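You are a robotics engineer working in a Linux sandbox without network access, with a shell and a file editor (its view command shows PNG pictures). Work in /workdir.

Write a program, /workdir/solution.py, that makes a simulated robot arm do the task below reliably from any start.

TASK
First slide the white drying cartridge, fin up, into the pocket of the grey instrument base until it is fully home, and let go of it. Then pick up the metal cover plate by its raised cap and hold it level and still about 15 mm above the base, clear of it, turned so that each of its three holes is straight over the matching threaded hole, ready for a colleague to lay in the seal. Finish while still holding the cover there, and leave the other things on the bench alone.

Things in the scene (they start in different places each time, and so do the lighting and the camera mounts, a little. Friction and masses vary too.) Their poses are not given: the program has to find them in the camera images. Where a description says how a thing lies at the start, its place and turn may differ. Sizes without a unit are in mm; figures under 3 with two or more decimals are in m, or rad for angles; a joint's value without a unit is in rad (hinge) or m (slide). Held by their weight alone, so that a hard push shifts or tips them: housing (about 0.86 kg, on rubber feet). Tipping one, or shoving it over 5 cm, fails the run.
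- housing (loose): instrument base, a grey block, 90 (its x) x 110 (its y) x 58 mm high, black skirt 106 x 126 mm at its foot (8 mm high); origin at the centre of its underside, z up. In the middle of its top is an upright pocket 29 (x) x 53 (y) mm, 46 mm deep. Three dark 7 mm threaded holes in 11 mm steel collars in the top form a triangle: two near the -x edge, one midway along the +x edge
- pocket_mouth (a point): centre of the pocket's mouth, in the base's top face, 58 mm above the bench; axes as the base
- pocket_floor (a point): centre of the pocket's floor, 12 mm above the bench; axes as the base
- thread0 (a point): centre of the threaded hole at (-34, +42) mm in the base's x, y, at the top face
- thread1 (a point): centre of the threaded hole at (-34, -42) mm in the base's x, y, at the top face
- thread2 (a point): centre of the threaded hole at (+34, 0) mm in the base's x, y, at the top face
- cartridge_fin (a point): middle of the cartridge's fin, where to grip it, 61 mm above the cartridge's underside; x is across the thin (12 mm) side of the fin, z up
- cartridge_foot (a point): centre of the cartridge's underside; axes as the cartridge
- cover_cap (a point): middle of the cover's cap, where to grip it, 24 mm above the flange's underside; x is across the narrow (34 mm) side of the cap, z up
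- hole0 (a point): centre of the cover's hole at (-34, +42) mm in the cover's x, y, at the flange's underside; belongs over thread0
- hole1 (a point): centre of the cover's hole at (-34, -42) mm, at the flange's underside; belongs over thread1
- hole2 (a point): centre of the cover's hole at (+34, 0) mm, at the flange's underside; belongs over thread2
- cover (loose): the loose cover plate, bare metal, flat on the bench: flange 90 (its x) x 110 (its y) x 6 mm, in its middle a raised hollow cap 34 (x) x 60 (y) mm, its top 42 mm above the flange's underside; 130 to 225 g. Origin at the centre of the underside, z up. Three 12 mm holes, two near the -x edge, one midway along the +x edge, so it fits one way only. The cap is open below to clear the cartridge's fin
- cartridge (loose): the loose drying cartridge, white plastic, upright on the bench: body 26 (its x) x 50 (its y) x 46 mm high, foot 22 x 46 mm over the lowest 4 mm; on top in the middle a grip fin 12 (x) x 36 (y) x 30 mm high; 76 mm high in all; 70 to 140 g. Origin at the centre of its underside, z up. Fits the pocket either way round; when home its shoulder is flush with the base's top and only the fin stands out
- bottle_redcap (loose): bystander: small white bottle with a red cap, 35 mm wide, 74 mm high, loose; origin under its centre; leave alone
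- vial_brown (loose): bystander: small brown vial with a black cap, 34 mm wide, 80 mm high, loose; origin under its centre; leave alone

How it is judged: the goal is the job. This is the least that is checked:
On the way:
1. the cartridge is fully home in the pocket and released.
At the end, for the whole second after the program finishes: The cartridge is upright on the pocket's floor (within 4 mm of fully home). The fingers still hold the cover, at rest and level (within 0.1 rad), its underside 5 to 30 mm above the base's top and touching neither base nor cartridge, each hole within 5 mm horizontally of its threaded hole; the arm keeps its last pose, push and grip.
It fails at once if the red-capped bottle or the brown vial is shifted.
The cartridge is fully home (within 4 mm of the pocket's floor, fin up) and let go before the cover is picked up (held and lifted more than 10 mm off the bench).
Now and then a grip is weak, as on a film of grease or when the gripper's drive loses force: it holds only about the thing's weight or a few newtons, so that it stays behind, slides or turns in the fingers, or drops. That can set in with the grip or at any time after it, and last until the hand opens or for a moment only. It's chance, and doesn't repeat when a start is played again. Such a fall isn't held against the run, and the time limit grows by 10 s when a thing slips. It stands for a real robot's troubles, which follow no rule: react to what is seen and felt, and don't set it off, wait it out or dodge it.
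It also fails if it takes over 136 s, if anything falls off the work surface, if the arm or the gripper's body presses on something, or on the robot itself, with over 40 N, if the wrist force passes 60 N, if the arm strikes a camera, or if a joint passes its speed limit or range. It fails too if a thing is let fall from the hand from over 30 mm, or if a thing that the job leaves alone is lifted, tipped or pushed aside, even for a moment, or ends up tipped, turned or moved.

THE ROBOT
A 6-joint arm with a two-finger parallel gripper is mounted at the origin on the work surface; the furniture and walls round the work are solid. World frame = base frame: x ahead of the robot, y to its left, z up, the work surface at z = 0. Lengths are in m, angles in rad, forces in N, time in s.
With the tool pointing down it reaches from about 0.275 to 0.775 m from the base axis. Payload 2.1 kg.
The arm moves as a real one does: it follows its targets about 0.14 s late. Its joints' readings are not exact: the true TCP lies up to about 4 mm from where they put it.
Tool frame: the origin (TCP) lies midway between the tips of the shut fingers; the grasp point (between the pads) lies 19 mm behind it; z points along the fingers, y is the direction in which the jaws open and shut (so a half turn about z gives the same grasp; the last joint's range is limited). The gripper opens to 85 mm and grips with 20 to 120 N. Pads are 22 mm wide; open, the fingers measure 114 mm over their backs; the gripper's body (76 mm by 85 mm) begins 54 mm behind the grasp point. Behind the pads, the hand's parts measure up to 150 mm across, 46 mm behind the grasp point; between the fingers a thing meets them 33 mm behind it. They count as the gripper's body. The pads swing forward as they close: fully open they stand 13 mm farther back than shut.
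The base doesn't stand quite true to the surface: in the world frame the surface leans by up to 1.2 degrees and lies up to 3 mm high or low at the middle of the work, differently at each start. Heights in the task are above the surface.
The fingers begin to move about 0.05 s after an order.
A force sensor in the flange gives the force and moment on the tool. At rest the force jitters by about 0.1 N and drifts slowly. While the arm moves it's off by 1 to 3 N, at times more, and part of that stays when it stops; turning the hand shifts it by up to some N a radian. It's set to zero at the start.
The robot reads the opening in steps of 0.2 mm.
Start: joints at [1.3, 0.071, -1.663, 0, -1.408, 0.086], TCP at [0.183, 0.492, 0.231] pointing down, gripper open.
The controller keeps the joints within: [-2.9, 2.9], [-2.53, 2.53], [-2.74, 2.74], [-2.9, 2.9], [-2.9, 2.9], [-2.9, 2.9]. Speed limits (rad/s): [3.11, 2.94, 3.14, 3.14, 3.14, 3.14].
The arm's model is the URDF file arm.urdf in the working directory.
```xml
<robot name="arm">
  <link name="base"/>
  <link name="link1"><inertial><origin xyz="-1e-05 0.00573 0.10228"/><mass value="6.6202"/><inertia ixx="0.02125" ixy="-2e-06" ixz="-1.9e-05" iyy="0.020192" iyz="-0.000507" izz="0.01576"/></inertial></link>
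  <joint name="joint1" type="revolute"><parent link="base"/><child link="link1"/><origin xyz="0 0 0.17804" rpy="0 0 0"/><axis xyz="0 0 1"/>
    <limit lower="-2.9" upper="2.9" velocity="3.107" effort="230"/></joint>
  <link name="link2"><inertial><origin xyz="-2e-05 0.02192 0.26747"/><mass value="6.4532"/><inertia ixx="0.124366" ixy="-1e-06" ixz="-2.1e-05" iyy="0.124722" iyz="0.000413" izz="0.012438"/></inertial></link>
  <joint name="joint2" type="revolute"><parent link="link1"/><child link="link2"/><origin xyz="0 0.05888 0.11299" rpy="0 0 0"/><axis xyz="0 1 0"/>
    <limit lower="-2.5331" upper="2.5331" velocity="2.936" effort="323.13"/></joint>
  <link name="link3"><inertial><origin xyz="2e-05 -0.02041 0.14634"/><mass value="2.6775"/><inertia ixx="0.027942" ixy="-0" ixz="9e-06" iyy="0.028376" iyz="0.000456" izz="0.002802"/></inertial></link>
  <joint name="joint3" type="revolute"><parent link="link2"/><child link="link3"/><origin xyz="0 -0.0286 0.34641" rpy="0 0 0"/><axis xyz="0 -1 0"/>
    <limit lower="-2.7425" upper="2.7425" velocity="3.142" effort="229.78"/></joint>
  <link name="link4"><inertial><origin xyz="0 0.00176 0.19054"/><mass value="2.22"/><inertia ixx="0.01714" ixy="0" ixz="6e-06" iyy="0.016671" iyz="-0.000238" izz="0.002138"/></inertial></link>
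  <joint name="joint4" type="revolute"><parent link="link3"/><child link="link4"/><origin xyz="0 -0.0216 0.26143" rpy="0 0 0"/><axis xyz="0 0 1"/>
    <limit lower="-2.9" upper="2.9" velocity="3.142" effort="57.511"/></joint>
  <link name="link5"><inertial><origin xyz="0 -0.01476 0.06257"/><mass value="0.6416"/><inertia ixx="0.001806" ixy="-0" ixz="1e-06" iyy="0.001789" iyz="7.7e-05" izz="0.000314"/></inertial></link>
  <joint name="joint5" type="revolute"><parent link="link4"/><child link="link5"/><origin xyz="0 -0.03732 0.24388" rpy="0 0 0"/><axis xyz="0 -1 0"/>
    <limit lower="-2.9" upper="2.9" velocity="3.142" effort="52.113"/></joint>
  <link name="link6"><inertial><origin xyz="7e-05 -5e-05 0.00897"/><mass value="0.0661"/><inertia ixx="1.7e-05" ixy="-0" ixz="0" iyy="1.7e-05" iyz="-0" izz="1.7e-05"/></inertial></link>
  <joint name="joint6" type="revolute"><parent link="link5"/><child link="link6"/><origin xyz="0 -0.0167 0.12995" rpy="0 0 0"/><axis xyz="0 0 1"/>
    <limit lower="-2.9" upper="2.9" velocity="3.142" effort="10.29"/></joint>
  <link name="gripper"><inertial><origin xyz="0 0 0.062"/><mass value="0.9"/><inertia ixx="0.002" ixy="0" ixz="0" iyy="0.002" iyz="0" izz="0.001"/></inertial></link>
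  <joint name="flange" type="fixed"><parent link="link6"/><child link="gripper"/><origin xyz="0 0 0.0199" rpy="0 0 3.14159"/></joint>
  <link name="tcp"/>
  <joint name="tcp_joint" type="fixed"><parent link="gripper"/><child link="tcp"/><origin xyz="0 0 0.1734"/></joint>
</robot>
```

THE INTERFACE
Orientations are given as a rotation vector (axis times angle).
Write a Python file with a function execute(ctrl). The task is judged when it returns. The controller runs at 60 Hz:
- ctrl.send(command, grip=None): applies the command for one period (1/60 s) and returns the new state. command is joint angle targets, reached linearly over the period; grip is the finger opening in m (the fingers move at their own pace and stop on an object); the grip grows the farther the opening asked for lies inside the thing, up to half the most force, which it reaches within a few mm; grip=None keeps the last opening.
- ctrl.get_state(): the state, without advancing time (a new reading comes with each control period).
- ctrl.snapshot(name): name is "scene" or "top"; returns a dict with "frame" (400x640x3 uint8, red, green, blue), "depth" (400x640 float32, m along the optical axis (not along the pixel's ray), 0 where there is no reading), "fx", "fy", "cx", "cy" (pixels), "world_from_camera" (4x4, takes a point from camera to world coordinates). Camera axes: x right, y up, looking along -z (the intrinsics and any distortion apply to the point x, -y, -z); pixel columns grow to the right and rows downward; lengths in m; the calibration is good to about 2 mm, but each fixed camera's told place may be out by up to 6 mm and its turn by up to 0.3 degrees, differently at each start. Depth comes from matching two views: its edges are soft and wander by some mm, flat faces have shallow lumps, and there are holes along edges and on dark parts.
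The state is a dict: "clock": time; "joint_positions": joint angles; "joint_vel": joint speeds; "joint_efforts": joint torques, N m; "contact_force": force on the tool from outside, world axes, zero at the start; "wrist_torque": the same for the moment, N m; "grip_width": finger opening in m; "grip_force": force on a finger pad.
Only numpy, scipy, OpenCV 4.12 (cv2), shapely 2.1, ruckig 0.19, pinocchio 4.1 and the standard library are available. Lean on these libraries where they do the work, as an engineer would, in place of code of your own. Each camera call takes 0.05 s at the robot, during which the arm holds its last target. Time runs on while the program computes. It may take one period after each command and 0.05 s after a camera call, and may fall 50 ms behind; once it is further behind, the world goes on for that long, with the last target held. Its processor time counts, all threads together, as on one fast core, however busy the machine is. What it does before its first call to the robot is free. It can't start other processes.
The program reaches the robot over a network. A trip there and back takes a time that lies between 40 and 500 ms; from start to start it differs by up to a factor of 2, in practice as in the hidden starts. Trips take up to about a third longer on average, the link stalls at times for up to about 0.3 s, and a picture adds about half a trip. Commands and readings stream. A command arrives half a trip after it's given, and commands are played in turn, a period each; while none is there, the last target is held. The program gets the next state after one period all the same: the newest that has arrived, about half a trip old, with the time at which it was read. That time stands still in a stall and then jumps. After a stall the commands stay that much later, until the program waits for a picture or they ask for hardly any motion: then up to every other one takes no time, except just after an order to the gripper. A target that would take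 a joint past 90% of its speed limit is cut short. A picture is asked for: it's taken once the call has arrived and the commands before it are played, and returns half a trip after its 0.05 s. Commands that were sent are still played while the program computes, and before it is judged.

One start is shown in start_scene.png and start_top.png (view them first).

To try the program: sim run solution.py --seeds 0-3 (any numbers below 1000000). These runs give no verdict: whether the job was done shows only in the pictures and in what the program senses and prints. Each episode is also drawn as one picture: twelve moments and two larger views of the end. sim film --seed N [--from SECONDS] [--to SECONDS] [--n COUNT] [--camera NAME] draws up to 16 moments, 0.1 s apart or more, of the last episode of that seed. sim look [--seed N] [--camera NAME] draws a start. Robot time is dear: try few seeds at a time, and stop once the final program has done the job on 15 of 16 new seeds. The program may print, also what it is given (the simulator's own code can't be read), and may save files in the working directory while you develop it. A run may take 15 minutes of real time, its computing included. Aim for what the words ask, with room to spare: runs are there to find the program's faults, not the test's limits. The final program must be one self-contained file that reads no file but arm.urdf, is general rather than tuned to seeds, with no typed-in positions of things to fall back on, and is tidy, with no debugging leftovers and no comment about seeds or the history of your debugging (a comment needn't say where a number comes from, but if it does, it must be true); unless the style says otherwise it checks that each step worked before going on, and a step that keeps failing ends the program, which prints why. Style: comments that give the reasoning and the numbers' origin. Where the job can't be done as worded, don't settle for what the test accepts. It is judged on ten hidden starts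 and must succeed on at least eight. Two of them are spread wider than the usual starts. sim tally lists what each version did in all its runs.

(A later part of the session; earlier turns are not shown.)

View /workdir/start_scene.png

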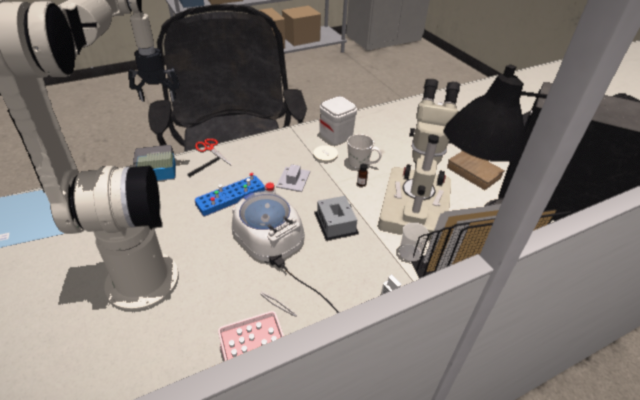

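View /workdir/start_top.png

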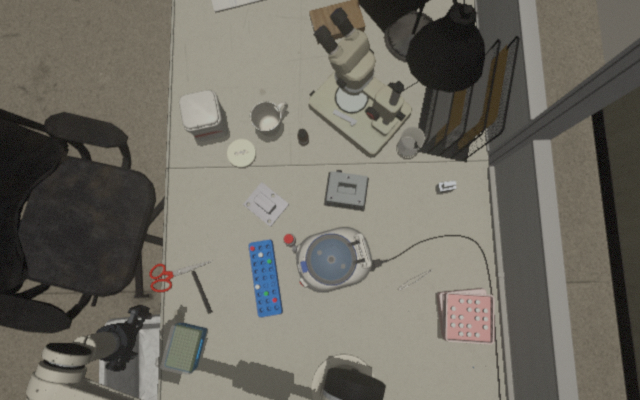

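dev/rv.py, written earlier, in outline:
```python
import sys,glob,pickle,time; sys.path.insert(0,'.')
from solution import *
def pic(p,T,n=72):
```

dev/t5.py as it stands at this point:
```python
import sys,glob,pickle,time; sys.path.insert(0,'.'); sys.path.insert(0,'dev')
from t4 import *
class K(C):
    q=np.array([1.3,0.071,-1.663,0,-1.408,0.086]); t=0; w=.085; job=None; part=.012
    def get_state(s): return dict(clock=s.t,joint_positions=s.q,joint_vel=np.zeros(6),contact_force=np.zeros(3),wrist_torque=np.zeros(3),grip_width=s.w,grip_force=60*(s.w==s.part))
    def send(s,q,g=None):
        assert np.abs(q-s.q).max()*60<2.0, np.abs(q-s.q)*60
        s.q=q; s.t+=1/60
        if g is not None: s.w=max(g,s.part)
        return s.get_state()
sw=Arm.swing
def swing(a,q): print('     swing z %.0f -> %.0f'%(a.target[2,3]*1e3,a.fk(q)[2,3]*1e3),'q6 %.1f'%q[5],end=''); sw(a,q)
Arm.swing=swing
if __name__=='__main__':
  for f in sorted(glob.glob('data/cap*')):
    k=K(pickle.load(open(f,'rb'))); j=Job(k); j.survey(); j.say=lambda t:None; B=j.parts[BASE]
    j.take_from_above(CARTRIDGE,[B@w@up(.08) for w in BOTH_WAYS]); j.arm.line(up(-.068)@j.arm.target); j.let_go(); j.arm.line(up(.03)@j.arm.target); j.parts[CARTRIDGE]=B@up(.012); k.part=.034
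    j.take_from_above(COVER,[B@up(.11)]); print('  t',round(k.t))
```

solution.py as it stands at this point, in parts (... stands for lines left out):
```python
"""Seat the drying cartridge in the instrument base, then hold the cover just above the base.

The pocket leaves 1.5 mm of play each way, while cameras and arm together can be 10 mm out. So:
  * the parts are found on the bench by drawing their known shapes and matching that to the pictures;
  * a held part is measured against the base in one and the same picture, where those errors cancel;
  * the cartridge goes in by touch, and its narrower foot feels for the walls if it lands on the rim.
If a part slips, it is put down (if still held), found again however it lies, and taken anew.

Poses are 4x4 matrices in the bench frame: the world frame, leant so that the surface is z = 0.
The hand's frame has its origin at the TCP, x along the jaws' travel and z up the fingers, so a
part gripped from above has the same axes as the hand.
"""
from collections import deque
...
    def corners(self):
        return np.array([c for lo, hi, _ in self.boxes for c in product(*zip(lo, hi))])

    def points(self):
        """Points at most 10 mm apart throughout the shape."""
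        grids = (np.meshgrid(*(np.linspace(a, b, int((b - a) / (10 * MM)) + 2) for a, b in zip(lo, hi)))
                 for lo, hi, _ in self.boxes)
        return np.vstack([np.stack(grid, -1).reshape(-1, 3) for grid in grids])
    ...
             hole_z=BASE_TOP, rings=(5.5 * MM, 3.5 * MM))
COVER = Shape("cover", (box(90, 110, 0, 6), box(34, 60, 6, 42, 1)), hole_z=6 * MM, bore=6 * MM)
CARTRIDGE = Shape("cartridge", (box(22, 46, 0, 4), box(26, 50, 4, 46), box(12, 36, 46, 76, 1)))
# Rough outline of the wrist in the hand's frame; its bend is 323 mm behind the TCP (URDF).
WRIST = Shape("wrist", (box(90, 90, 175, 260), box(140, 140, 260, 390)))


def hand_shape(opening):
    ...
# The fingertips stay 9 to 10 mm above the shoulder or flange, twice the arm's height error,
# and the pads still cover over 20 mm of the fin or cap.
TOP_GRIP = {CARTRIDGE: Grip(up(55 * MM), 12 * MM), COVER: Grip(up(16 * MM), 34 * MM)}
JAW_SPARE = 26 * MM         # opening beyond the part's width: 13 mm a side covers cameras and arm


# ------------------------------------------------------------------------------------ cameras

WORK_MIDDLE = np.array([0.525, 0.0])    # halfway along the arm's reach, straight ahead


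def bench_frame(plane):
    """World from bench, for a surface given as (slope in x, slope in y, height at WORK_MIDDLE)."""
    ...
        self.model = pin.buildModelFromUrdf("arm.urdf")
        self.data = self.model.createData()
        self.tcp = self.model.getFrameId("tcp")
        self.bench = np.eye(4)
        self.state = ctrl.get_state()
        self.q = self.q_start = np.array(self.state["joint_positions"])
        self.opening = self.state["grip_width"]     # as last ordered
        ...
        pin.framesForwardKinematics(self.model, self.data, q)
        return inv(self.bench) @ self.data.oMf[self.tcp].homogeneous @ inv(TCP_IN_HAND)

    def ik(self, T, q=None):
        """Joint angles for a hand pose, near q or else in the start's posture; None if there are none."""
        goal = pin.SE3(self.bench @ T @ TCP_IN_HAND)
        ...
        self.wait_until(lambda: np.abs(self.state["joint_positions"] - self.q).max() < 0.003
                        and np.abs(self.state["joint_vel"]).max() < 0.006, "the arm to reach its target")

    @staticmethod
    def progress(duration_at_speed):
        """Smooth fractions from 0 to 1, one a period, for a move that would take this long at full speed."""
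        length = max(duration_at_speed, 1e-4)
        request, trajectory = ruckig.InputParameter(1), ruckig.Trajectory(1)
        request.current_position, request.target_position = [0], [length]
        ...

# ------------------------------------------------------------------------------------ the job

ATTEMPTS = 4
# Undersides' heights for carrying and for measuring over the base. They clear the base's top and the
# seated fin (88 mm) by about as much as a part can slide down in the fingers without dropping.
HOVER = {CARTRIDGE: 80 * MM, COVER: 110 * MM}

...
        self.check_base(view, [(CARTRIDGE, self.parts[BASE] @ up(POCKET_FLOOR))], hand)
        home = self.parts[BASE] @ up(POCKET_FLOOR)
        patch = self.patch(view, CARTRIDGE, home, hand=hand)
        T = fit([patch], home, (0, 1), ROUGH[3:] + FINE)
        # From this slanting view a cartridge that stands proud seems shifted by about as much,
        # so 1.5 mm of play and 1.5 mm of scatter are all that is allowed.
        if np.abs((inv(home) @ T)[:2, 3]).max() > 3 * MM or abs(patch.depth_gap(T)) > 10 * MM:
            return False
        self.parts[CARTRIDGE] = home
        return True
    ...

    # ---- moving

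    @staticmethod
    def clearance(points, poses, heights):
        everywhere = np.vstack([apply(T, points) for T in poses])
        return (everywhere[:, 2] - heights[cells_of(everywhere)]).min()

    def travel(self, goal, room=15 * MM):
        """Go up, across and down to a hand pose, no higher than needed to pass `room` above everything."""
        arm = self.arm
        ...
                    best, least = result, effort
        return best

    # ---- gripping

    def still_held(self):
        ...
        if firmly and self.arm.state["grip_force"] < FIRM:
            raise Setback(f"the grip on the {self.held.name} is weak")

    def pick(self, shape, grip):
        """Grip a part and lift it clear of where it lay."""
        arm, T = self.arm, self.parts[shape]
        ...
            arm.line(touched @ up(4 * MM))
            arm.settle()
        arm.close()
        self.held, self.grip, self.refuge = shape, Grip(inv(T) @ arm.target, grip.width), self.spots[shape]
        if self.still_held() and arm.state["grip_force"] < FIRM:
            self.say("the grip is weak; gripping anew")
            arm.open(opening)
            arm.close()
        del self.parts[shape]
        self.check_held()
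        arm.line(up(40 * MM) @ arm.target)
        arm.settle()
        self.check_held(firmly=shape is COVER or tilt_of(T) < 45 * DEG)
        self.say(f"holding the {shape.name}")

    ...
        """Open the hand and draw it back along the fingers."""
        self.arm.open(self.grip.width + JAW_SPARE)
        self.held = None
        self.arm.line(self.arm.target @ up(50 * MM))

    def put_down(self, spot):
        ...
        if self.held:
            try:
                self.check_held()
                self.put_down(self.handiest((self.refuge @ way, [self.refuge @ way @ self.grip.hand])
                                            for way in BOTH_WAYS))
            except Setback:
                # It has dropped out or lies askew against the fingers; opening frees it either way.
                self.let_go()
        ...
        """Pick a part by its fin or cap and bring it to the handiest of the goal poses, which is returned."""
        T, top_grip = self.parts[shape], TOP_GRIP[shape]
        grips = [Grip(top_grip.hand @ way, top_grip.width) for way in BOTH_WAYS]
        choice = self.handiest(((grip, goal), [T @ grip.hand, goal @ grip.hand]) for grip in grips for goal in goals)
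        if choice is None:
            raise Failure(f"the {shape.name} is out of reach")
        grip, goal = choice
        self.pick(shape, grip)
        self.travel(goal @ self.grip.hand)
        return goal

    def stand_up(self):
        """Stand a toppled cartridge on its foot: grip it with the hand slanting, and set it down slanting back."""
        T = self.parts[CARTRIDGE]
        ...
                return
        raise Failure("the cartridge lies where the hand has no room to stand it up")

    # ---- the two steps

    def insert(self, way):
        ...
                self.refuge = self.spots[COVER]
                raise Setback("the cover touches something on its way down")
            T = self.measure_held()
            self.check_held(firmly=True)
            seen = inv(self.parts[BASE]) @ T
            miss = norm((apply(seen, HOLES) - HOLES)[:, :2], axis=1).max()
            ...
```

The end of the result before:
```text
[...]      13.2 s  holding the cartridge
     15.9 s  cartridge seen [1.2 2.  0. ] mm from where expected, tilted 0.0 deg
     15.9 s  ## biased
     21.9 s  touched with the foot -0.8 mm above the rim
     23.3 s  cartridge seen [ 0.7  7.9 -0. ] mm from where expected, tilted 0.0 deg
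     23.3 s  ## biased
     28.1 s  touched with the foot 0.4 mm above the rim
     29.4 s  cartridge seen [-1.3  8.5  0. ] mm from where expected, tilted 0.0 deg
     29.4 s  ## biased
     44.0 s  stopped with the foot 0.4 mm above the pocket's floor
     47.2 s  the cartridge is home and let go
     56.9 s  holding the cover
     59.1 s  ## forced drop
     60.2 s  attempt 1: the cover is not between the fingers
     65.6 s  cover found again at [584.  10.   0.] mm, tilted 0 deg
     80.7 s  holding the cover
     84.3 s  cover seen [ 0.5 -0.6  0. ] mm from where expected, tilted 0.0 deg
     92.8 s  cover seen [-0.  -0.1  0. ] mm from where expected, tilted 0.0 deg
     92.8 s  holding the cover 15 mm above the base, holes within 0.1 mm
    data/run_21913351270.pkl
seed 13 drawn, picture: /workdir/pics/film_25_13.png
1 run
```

```bash
cd /workdir; cat > dev/t9.py <<'E'
import sys; sys.path.insert(0,'dev')
from rv import *
ims=[]
for f in sorted(glob.glob('data/run*')):
    e=pickle.load(open(f,'rb')); prev=None
    for n,d,st,parts,held,grip,hand in e['shots']:
        if prev=='cartridge' and held is None and n=='scene':
            v=View([d],e['cams'][n]); B=parts['base']; H=B@up(.012); p=Patch(v,CARTRIDGE,H,[(BASE,B)],(hand_shape(.038),hand),e['light'])
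            T=fit([p],H,(0,1),ROUGH[3:]+FINE); Z=fit([p],H,(2,),FINE); U=fit([p],H,(0,1),FINE)
            print(f,six(inv(H)@T)[:2],six(inv(H)@U)[:2],'z',six(inv(H)@Z)[2].round(1),'gap',p.depth_gap(T)*1e3,np.array([p.compare(x) for x in (H,T,U,Z,H@up(.004),H@up(.008),H@up(-1))])); ims.append(pic(p,T,48))
        prev=held
ims+=[ims[0]*0]*(-len(ims)%3)
cv2.imwrite('pics/z.png',cv2.resize(np.vstack([np.hstack(ims[i:i+3]) for i in range(0,len(ims),3)]),None,fx=6,fy=6,interpolation=0))
E
python dev/t9.py
```

View /workdir/pics/z.png

```text
data/run_21236309790.pkl [ 1.29 -0.23] [ 1.22 -0.27] z 1.3 gap 1.2000799179077148 [1107.49 1042.04 1044.61 1071.22 1205.07 1443.1  2276.41]
data/run_21240896896.pkl [-0.47 -0.94] [-0.48 -0.95] z -1.3 gap 1.8903017044067383 [ 881.03  843.36  841.92  854.27 1141.24 1405.57 2074.63]
data/run_21247223262.pkl [0.25 0.49] [0.39 0.56] z 0.5 gap 0.49555301666259766 [1210.07 1213.68 1212.72 1213.44 1334.35 1560.27 2288.95]
data/run_21248229133.pkl [-0.53 -0.11] [-0.52 -0.12] z -0.7 gap -1.8246769905090332 [ 742.74  715.75  719.06  723.03  916.53 1123.56 1670.51]
data/run_21660663593.pkl [-0.5  -0.29] [-0.58  0.03] z -1.4 gap 1.1501312255859375 [ 758.07  716.    713.13  726.74  927.38 1129.03 1652.64]
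data/run_21761333482.pkl [0.08 6.61] [-0.01  5.85] z 0.4 gap -4.085659980773926 [1082.41 1038.08 1044.51 1073.6  1094.19 1163.58 1586.91]
data/run_21913351270.pkl [0.16 0.45] [0.11 0.42] z -0.4 gap 1.8470287322998047 [2417.83 2406.27 2404.47 2414.04 2462.29 2498.45 2962.19]
```

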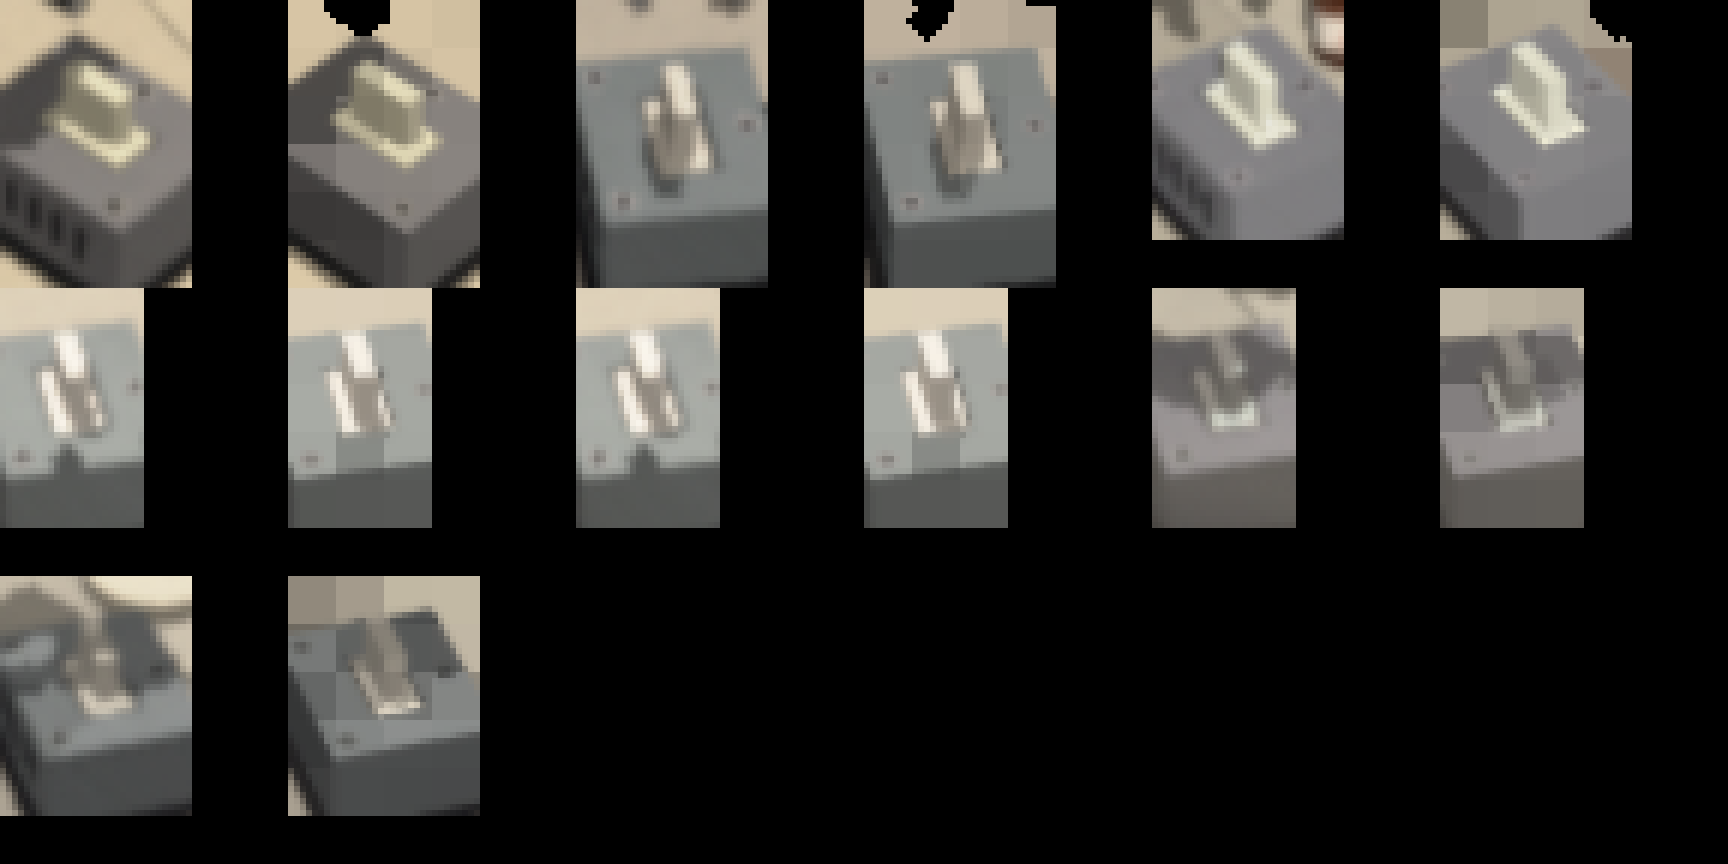

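```bash
cd /workdir; python - <<'E'
s=open('solution.py').read()
def rep(a,b):
    global s
    assert s.count(a)==1,a
    s=s.replace(a,b)
rep("""        T = fit([patch], home, (0, 1), ROUGH[3:] + FINE)
        # From this slanting view a cartridge that stands proud seems shifted by about as much,
        # so 1.5 mm of play and 1.5 mm of scatter are all that is allowed.
        if np.abs((inv(home) @ T)[:2, 3]).max() > 3 * MM or abs(patch.depth_gap(T)) > 10 * MM:
""","""        # From this slanting view its 1.5 mm of sideways play looks like as much height.
        proud = fit([patch], home, (2,), ROUGH[3:] + FINE)[2, 3] - POCKET_FLOOR
        if abs(proud) > 3 * MM or abs(patch.depth_gap(home)) > 8 * MM:
""")
rep("length = max(duration_at_speed, 1e-4)","length = max(round(duration_at_speed, 3), 1e-3)     # ruckig fails on a few odd lengths, but not on these")
open('solution.py','w').write(s)
import solution,numpy as np
for k in range(0,12000): p=solution.Arm.progress(k/1000) if k<3000 or k%1==0 else None; assert abs(p[-1]-1)<1e-6
print('ok')
E
mk(){ n=$1; shift; cat solution.py dev/wrap.py dev/faults.py > dev/$n.py; printf '%s\n' "$@" >> dev/$n.py; }
mk a "TRUTH=False; HOOK=dropper(CARTRIDGE,lambda j,T,B:dist(T,B)<.082 and T[2,3]>.07)"
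cat >> dev/faults.py <<'E'
def both(*hs):
    def h(r,q,g):
        for x in hs: q,g=x(r,q,g)
        return q,g
    return h
def once_biaser(dx,dy):
    def patch(job):
        m=job.measure_held
        def mh():
            T=m(); job.measure_held=m; job.grip=Grip(pose((dx*MM,dy*MM,0))@job.grip.hand,job.grip.width); return T
        job.measure_held=mh
    return patch
E
mk b "TRUTH=False; PATCH=once_biaser(4.5,0); HOOK=both(dropper(CARTRIDGE,lambda j,T,B:dist(T,B)<.01 and T[2,3]<.064),dropper(COVER,lambda j,T,B:dist(T,B)<.03))"
(sim run dev/a.py --seeds 12,14; sim run dev/b.py --seeds 15) 2>&1
```

```text
ok
seed 12: ran (27.69 s, 7.47 s of it while the program computed)
  peaks (forces smoothed over 0.04 s; joint_speed as a share of its limit): {'wrist_N': 4.39, 'joint_speed': 0.28}
  printed:
      0.0 s  found base at 580, 132 mm, -13 deg, cover at 453, -178 mm, -45 deg, cartridge at 588, 371 mm, 171 deg
     12.3 s  holding the cartridge
     13.7 s  ## forced drop
     15.0 s  attempt 1: the cartridge is not between the fingers
     19.5 s  cartridge found again at [591. 341.  14.] mm, tilted 90 deg
    Traceback (most recent call last):
      File "/workdir/dev/a.py", line 1140, in execute
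        job.run()
        ~~~~~~~^^
      File "/workdir/dev/a.py", line 1111, in run
        step()
        ~~~~^^
      File "/workdir/dev/a.py", line 1061, in seat_cartridge
        self.stand_up()
        ~~~~~~~~~~~~~^^
      File "/workdir/dev/a.py", line 980, in stand_up
        self.pick(CARTRIDGE, grip)
        ~~~~~~~~~^^^^^^^^^^^^^^^^^
      File "/workdir/dev/a.py", line 897, in pick
        self.travel(hand @ up(50 * MM))
        ~~~~~~~~~~~^^^^^^^^^^^^^^^^^^^^
      File "/workdir/dev/a.py", line 868, in travel
        raise Failure("there is no free way to the next pose")
    program.Failure: there is no free way to the next pose
    data/run_22011690055.pkl
seed 14: stopped at 48.85 s: the arm or the gripper's body pressed on something with over 40 N (arm wrist1 on centrifuge_lid_c0) (48.85 s, 6.23 s of it while the program computed)
  peaks (forces smoothed over 0.04 s; joint_speed as a share of its limit): {'wrist_N': 9.36, 'joint_speed': 0.38}
  printed:
      0.0 s  found base at 545, -115 mm, 14 deg, cover at 553, 199 mm, -6 deg, cartridge at 615, -310 mm, 144 deg
     15.2 s  holding the cartridge
     16.7 s  ## forced drop
     18.1 s  attempt 1: the cartridge is not between the fingers
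     23.5 s  cartridge found again at [ 594. -171.   25.] mm, tilted 91 deg
     38.1 s  holding the cartridge
seed 12 drawn, picture: /workdir/pics/film_27_12.png
seed 14 drawn, picture: /workdir/pics/film_27_14.png
2 run
seed 15: ran (93.32 s, 14.89 s of it while the program computed)
  peaks (forces smoothed over 0.04 s; joint_speed as a share of its limit): {'wrist_N': 24.87, 'joint_speed': 0.46}
  printed:
      0.0 s  found base at 578, -13 mm, -18 deg, cover at 570, 340 mm, -15 deg, cartridge at 509, -124 mm, 32 deg
     17.5 s  holding the cartridge
     20.7 s  cartridge seen [-4.  -5.5 -0. ] mm from where expected, tilted 0.0 deg
     24.2 s  ## forced drop
     26.0 s  touched with the foot 5.0 mm above the rim
     27.2 s  cartridge seen [ 7.9  3.4 -0. ] mm from where expected, tilted 0.0 deg
     42.4 s  stopped with the foot 0.2 mm above the pocket's floor
     45.6 s  the cartridge is home and let go
     54.4 s  holding the cover
     56.6 s  ## forced drop
     57.9 s  attempt 1: the cover is not between the fingers
     63.1 s  cover found again at [615. 103.   0.] mm, tilted 0 deg
     78.5 s  holding the cover
     81.5 s  cover seen [-0.5  0.3 -0. ] mm from where expected, tilted 0.0 deg
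     89.5 s  cover seen [-0.4  0.4 -0. ] mm from where expected, tilted 0.0 deg
     89.5 s  holding the cover 15 mm above the base, holes within 0.6 mm
    data/run_22209687033.pkl
seed 15 drawn, picture: /workdir/pics/film_28_15.png
1 run
```

View /workdir/pics/film_27_14.png

View /workdir/pics/film_28_15.png

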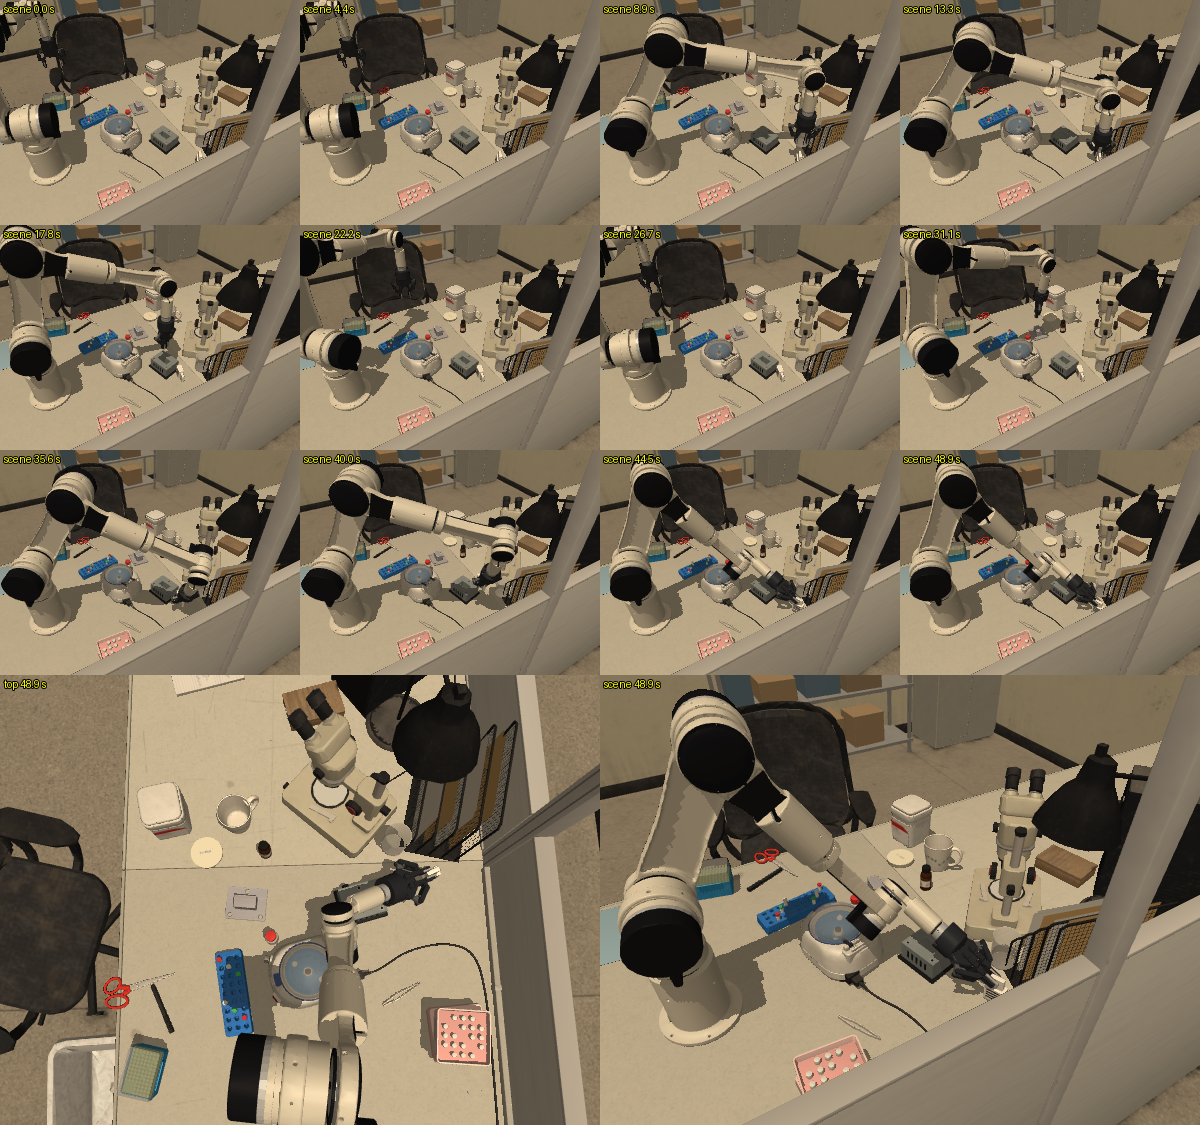

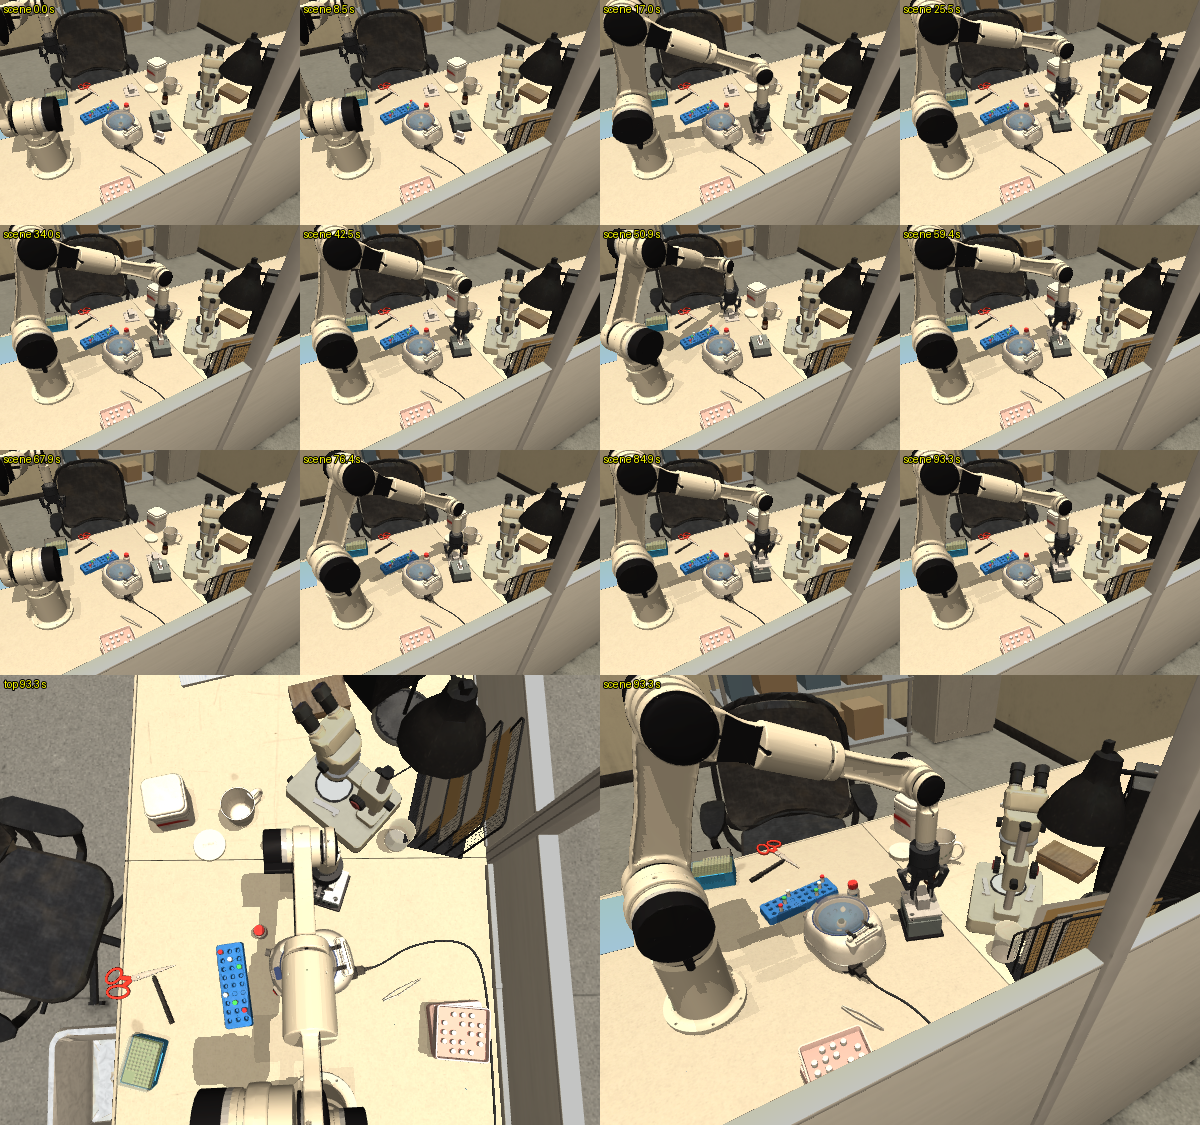

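```bash
cd /workdir; python - <<'E'
s=open('solution.py').read()
def rep(a,b):
    global s
    assert s.count(a)==1,a
    s=s.replace(a,b)
rep("""# Rough outline of the wrist in the hand's frame; its bend is 323 mm behind the TCP (URDF).
WRIST = Shape("wrist", (box(90, 90, 175, 260), box(140, 140, 260, 390)))
""","""# Joint 5's housing and the tube to the flange in link 5's frame, sized generously from pictures.
WRIST = Shape("wrist", (box(120, 230, -60, 60, y=35), box(90, 90, 60, 150, y=-17)))
""")
rep("""    def ik(self, T, q=None):""","""    def outline(self, q, hand_points):
        \"\"\"Points on the wrist and the given points in the hand's frame, for joint angles q.\"\"\"
        hand = self.fk(q)
        wrist = inv(self.bench) @ self.data.oMi[self.model.getJointId("joint5")].homogeneous
        return np.r_[apply(hand, hand_points), apply(wrist, self.wrist_points)]

    def ik(self, T, q=None):""")
rep("        self.bench = np.eye(4)\n","        self.wrist_points = WRIST.points(20 * MM)\n        self.bench = np.eye(4)\n")
rep('''    def points(self):
        """Points at most 10 mm apart throughout the shape."""
        grids = (np.meshgrid(*(np.linspace(a, b, int((b - a) / (10 * MM)) + 2)''','''    def points(self, spacing=10 * MM):
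        """Points throughout the shape, at most `spacing` apart."""
        grids = (np.meshgrid(*(np.linspace(a, b, int((b - a) / spacing) + 2)''')
a=s.index("    @staticmethod\n    def clearance"); b=s.index("    # ---- gripping")
s=s[:a]+'''    def is_free(self, path, hand_points, heights, room):
        """Whether all joint angles of a path exist and keep hand and wrist `room` above the heights."""
        outlines = (None if q is None else self.arm.outline(q, hand_points) for q in path)
        return all(p is not None and (p[:, 2] - heights[cells_of(p)]).min() > room for p in outlines)

    def route(self, start, goal, hand_points, heights, room, level):
        """The lowest free way across between two hand poses: its first pose and last joint angles, or None."""
        for height in np.arange((max if level else min)(start[2, 3], goal[2, 3]), 0.4, 10 * MM):
            q0, q1 = (self.arm.ik(at_least(T, height)) for T in (start, goal))
            if q0 is not None and q1 is not None and self.is_free(np.linspace(q1, q0, 30), hand_points, heights, room):
                return at_least(start, height), q1
        return None

    def travel(self, goal, room=15 * MM):
        """Go up, across and down to a hand pose. A held part crosses level, at full height all the way."""
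        arm = self.arm
        points = carrying(self.held, self.grip) if self.held else hand_shape(arm.opening).points()
        route = self.route(arm.target, goal, points, spread(self.obstacles(), SIDE_ROOM), room, level=bool(self.held))
        if route is None:
            raise Failure("there is no free way to the next pose")
        arm.line(route[0])
        arm.swing(route[1])
        if self.held:       # do not come down on a part that has dropped on the way
            arm.settle()
            self.check_held()
        arm.line(goal)

    def handiest(self, options):
        """Of (result, hand poses to visit in turn), the results that can be reached, least joint travel first."""
        paths = [(result, [self.arm.q] + [self.arm.ik(T) for T in poses]) for result, poses in options]
        paths = [(result, path) for result, path in paths if all(q is not None for q in path)]
        return [result for result, path in
                sorted(paths, key=lambda p: (np.abs(np.diff(p[1], axis=0)) / JOINT_SPEED).sum())]

'''+s[b:]
rep("""JAW_SPARE = 26""","""APPROACH = up(50 * MM)      # from a grip, back along the fingers to where they are clear of the part
JAW_SPARE = 26""")
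rep("""cameras and arm


""","""cameras and arm


def carrying(shape, grip):
    \"\"\"Points on the hand and the part in it, in the hand's frame.\"\"\"
    return np.r_[hand_shape(grip.width).points(), apply(inv(grip.hand), shape.points())]


""")
rep("self.travel(hand @ up(50 * MM))","self.travel(hand @ APPROACH)")
rep("self.arm.line(self.arm.target @ up(50 * MM))","self.arm.line(self.arm.target @ APPROACH)")
rep("ATTEMPTS = 4\n","ATTEMPTS = 4\nSIDE_ROOM = 3       # map cells, 9 mm: kept free beside obstacles, for the cameras' error\n")
rep("""                self.put_down(self.handiest((self.refuge @ way, [self.refuge @ way @ self.grip.hand])
                                            for way in BOTH_WAYS))
""","""                spots = [self.refuge @ way for way in BOTH_WAYS]
                self.put_down(min(spots, key=lambda spot: angle_between(spot @ self.grip.hand, self.arm.target)))
""")
rep("""        choice = self.handiest(((grip, goal), [T @ grip.hand, goal @ grip.hand]) for grip in grips for goal in goals)
        if choice is None:
            raise Failure(f"the {shape.name} is out of reach")
        grip, goal = choice
""","""        choices = self.handiest(((grip, goal), [T @ grip.hand, goal @ grip.hand]) for grip in grips for goal in goals)
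        if not choices:
            raise Failure(f"the {shape.name} is out of reach")
        grip, goal = choices[0]
""")
a=s.index("    def stand_up"); b=s.index("    # ---- the two steps")
s=s[:a]+'''    def open_spots(self):
        """The three places within easy reach that are farthest from everything on the bench."""
        room = ndimage.distance_transform_edt(self.obstacles(but=CARTRIDGE) <= 0)
        room *= (np.abs(norm(GRID, axis=-1) - WORK_MIDDLE[0]) < 0.1) & (norm(GRID - WORK_MIDDLE, axis=-1) < 0.33)
        for _ in range(3):
            xy = GRID[np.unravel_index(room.argmax(), MAP_SIZE)]
            yield pose((*xy, 0))
            room[norm(GRID - xy, axis=-1) < 0.1] = 0

    def stand_up(self):
        """Stand a toppled cartridge on its foot: grip it with the hand slanting, and set it down slanting back."""
        arm, T = self.arm, self.parts[CARTRIDGE]
        others, everything = spread(self.obstacles(but=CARTRIDGE), 2), spread(self.obstacles(), SIDE_ROOM)
        spots = [spot @ turn(a) for spot in self.open_spots() for a in np.arange(0, 360, 45) * DEG]
        # The jaws close along whichever of its x and y lies level, on the body or else on the fin:
        # (that axis, height of the TCP on the cartridge, width between the pads).
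        holds = [(1, 28, 50), (1, 60, 36)] if abs(T[2, 0]) > abs(T[2, 1]) else [(0, 28, 26), (0, 60, 12)]
        for slant, (axis, z, width), side, way in product((45, 55, 35, 65), holds, (1, -1), BOTH_WAYS):
            grip = Grip(up(z * MM) @ turn(axis * np.pi / 2) @ pose(rotvec=(side * slant * DEG, 0, 0)) @ way, width * MM)
            hand, open_hand = T @ grip.hand, hand_shape(grip.width + JAW_SPARE).points()

            def has_room(P):
                return self.is_free([arm.ik(P), arm.ik(P @ APPROACH)], open_hand, others, 2 * MM)

            if tilt_of(hand) > 60 * DEG or not has_room(hand) or not self.route(
                    arm.target, hand @ APPROACH, open_hand, everything, HEADROOM, level=False):
                continue
            for spot in self.handiest((spot, [hand, spot @ grip.hand]) for spot in spots):
                if has_room(spot @ grip.hand) and self.route(LIFT @ hand, LIFT @ spot @ grip.hand, carrying(
                        CARTRIDGE, grip), spread(others, 1), HEADROOM, level=True):
                    self.pick(CARTRIDGE, grip, refuge=spot)
                    self.put_down(spot)
                    return
        raise Failure("the cartridge lies where the hand has no room to stand it up")

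'''+s[b:]
rep("def travel(self, goal, room=15 * MM)","def travel(self, goal, room=HEADROOM)")
rep("SIDE_ROOM = 3 ","LIFT = up(40 * MM)  # frees a part from whatever it leans on, and shows whether the grip holds\nHEADROOM = 15 * MM  # kept free above obstacles: the depth rounds off their tops\nSIDE_ROOM = 3 ")
rep("arm.line(up(40 * MM) @ arm.target)","arm.line(LIFT @ arm.target)")
rep("def pick(self, shape, grip):","def pick(self, shape, grip, refuge):")
rep("grip.width), self.spots[shape]\n","grip.width), refuge\n")
rep("self.pick(shape, grip)\n","self.pick(shape, grip, refuge=self.spots[shape])\n")
rep("self.check_held(firmly=shape is COVER or tilt_of(T) < 45 * DEG)","self.check_held(firmly=True)")
open('solution.py','w').write(s)
E
cat > dev/t10.py <<'E'
import sys; sys.path.insert(0,'dev')
from t5 import *
import io,contextlib
from multiprocessing import Pool
def one(f):
  out=[]; rng=np.random.default_rng(len(f)+int(f[-7:-4]))
  with contextlib.redirect_stdout(io.StringIO()):
    k=K(pickle.load(open(f,'rb'))); j=Job(k); j.survey(); P=dict(j.parts); q0=k.q
    n=0
    while n<6:
        a=rng.uniform(0,1); xy=P[BASE][:2,3]*a+P[CARTRIDGE][:2,3]*(1-a)+rng.normal(0,.03,2); wide=rng.random()<.7
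        T=pose((*xy,.013 if wide else .025))@turn(rng.uniform(0,6.3))@pose(rotvec=(0,np.pi/2,0) if wide else (np.pi/2,0,0))@up(-.035)
        j.parts=dict(P); p=apply(T,CARTRIDGE.points())
        if spread(j.obstacles(but=CARTRIDGE),1)[cells_of(p)].max()>0: continue
        n+=1; j.parts[CARTRIDGE]=T; j.held=None; k.q=j.arm.q=q0; j.arm.state=k.get_state(); t=time.process_time(); t0=k.t
        pk=Job.pick
        def pick(sh,g,refuge): k.part=g.width; pk(j,sh,g,refuge)
        j.pick=pick
        try: j.stand_up(); tl=tilt_of(j.arm.target); j.travel(j.arm.fk(q0),room=.1); out.append('ok %.0fs/%.1f/%d'%(k.t-t0,time.process_time()-t,tl/DEG))
        except Exception as e: out.append('%s d=%.0f %s %.1f'%(str(e)[-22:],norm(xy-P[BASE][:2,3])*1e3,xy.round(2),time.process_time()-t))
  return out
if __name__=='__main__':
    for r in Pool(4).map(one,sorted(glob.glob('data/cap*'))): print(r)
E
OMP_NUM_THREADS=1 python dev/t10.py;  OMP_NUM_THREADS=1 python dev/t5.py | grep swing
```

```text
['ok 18s/0.4/55', 'ok 16s/0.4/45', 'ok 18s/0.4/45', 'ok 16s/0.4/45', 'ok 18s/0.4/44', 'ok 17s/0.4/34']
['no room to stand it up d=110 [0.54 0.15] 0.1', 'ok 17s/0.4/44', 'ok 17s/0.4/54', 'no room to stand it up d=147 [0.52 0.18] 0.2', 'ok 18s/0.5/64', 'ok 18s/0.4/45']
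['ok 16s/0.4/45', 'ok 18s/0.5/64', 'ok 18s/0.4/45', 'ok 18s/0.4/45', 'ok 17s/0.5/54', 'ok 21s/0.6/55']
['ok 19s/0.4/45', 'ok 17s/0.4/45', 'ok 17s/0.4/54', 'ok 17s/0.4/45', 'ok 19s/0.5/45', 'ok 18s/0.4/44']
['no room to stand it up d=206 [ 0.61 -0.24] 0.2', 'ok 21s/0.5/44', 'no room to stand it up d=147 [ 0.62 -0.16] 0.1', 'ok 22s/0.6/65', 'no room to stand it up d=202 [ 0.63 -0.22] 0.2', 'no room to stand it up d=125 [ 0.62 -0.13] 0.2']
['ok 17s/0.4/45', 'ok 16s/0.4/44', 'ok 18s/0.5/55', 'ok 18s/0.5/54', 'no room to stand it up d=98 [0.59 0.23] 0.2', 'ok 18s/0.5/64']
['ok 18s/0.5/65', 'ok 18s/0.5/54', 'ok 16s/0.4/45', 'ok 17s/0.4/45', 'ok 17s/0.5/65', 'no room to stand it up d=105 [0.57 0.27] 0.2']
['ok 16s/0.4/45', 'no room to stand it up d=159 [0.49 0.04] 0.1', 'ok 17s/0.4/45', 'ok 16s/0.4/45', 'ok 16s/0.4/45', 'no room to stand it up d=213 [0.49 0.1 ] 0.2']
['ok 19s/0.4/55', 'ok 21s/0.4/44', 'no room to stand it up d=152 [ 0.62 -0.24] 0.2', 'no room to stand it up d=190 [ 0.61 -0.29] 0.2', 'ok 19s/0.5/45', 'ok 19s/0.4/55']
['no room to stand it up d=123 [ 0.5  -0.11] 0.1', 'no room to stand it up d=102 [ 0.6  -0.11] 0.2', 'no room to stand it up d=129 [ 0.5  -0.11] 0.1', 'ok 19s/0.4/64', 'ok 20s/0.5/45', 'no room to stand it up d=102 [ 0.51 -0.09] 0.1']
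['no room to stand it up d=345 [ 0.44 -0.3 ] 0.1', 'ok 19s/0.4/55', 'no room to stand it up d=378 [ 0.42 -0.33] 0.2', 'ok 19s/0.5/55', 'no room to stand it up d=385 [ 0.47 -0.35] 0.2', 'ok 19s/0.5/55']
['ok 16s/0.4/65', 'ok 17s/0.4/45', 'ok 17s/0.4/45', 'ok 17s/0.4/55', 'ok 17s/0.4/44', 'ok 17s/0.3/45']
['ok 22s/0.5/65', 'ok 21s/0.4/64', 'ok 23s/0.5/65', 'no room to stand it up d=167 [ 0.54 -0.11] 0.1', 'ok 19s/0.5/55', 'ok 19s/0.5/55']
['ok 21s/0.4/45', 'ok 17s/0.4/55', 'ok 20s/0.4/45', 'ok 23s/0.6/55', 'ok 18s/0.5/45', 'ok 21s/0.7/65']
['no room to stand it up d=386 [ 0.43 -0.29] 0.2', 'no room to stand it up d=363 [ 0.44 -0.27] 0.2', 'no room to stand it up d=406 [ 0.41 -0.3 ] 0.1', 'ok 20s/0.4/55', 'ok 22s/0.5/65', 'ok 22s/0.4/44']
['ok 23s/0.6/65', 'no room to stand it up d=102 [ 0.54 -0.06] 0.1', 'ok 21s/0.4/45', 'no room to stand it up d=248 [ 0.53 -0.21] 0.1', 'ok 21s/0.6/64', 'ok 22s/0.5/65']
     swing z 225 -> 105 q6 -0.4     swing z 135 -> 135 q6 -1.1     swing z 147 -> 66 q6 -1.1     swing z 126 -> 126 q6 -1.1  t 18
     swing z 237 -> 105 q6 -0.6     swing z 135 -> 135 q6 -1.5     swing z 147 -> 66 q6 -1.7     swing z 126 -> 126 q6 -1.5  t 18
     swing z 225 -> 105 q6 -1.0     swing z 135 -> 135 q6 -1.8     swing z 147 -> 66 q6 -2.2     swing z 126 -> 126 q6 -1.8  t 17
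     swing z 221 -> 105 q6 -0.0     swing z 135 -> 135 q6 -1.4     swing z 147 -> 66 q6 -2.2     swing z 126 -> 126 q6 -1.4  t 18
     swing z 238 -> 105 q6 0.9     swing z 135 -> 135 q6 1.9     swing z 147 -> 66 q6 2.6     swing z 126 -> 126 q6 1.9  t 19
     swing z 242 -> 105 q6 -0.8     swing z 135 -> 135 q6 -1.0     swing z 147 -> 66 q6 -1.1     swing z 126 -> 126 q6 -1.0  t 18
     swing z 225 -> 105 q6 -1.1     swing z 135 -> 135 q6 -1.1     swing z 147 -> 66 q6 -1.3     swing z 126 -> 126 q6 -1.1  t 18
     swing z 220 -> 105 q6 -0.7     swing z 135 -> 135 q6 -1.5     swing z 147 -> 66 q6 -2.3     swing z 126 -> 126 q6 -1.5  t 18
     swing z 237 -> 145 q6 -1.3     swing z 145 -> 145 q6 -1.9     swing z 147 -> 66 q6 -1.0     swing z 126 -> 126 q6 -1.9  t 20
     swing z 223 -> 105 q6 0.8     swing z 135 -> 135 q6 1.9     swing z 147 -> 66 q6 2.4     swing z 126 -> 126 q6 1.9  t 19
     swing z 224 -> 145 q6 0.9     swing z 145 -> 145 q6 1.8     swing z 147 -> 66 q6 1.8     swing z 126 -> 126 q6 1.8  t 21
     swing z 234 -> 105 q6 1.6     swing z 135 -> 135 q6 1.7     swing z 147 -> 66 q6 0.6     swing z 126 -> 126 q6 1.7  t 18
     swing z 234 -> 105 q6 0.8     swing z 135 -> 135 q6 2.0     swing z 147 -> 66 q6 1.8     swing z 126 -> 126 q6 2.0  t 20
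     swing z 230 -> 105 q6 1.6     swing z 135 -> 135 q6 2.2     swing z 147 -> 66 q6 2.2     swing z 126 -> 126 q6 2.2  t 18
     swing z 240 -> 105 q6 -1.4     swing z 135 -> 135 q6 -1.4     swing z 147 -> 66 q6 -1.7     swing z 126 -> 126 q6 -1.4  t 19
     swing z 225 -> 105 q6 1.3     swing z 135 -> 135 q6 2.0     swing z 147 -> 66 q6 -0.2     swing z 126 -> 126 q6 -1.1  t 20
```

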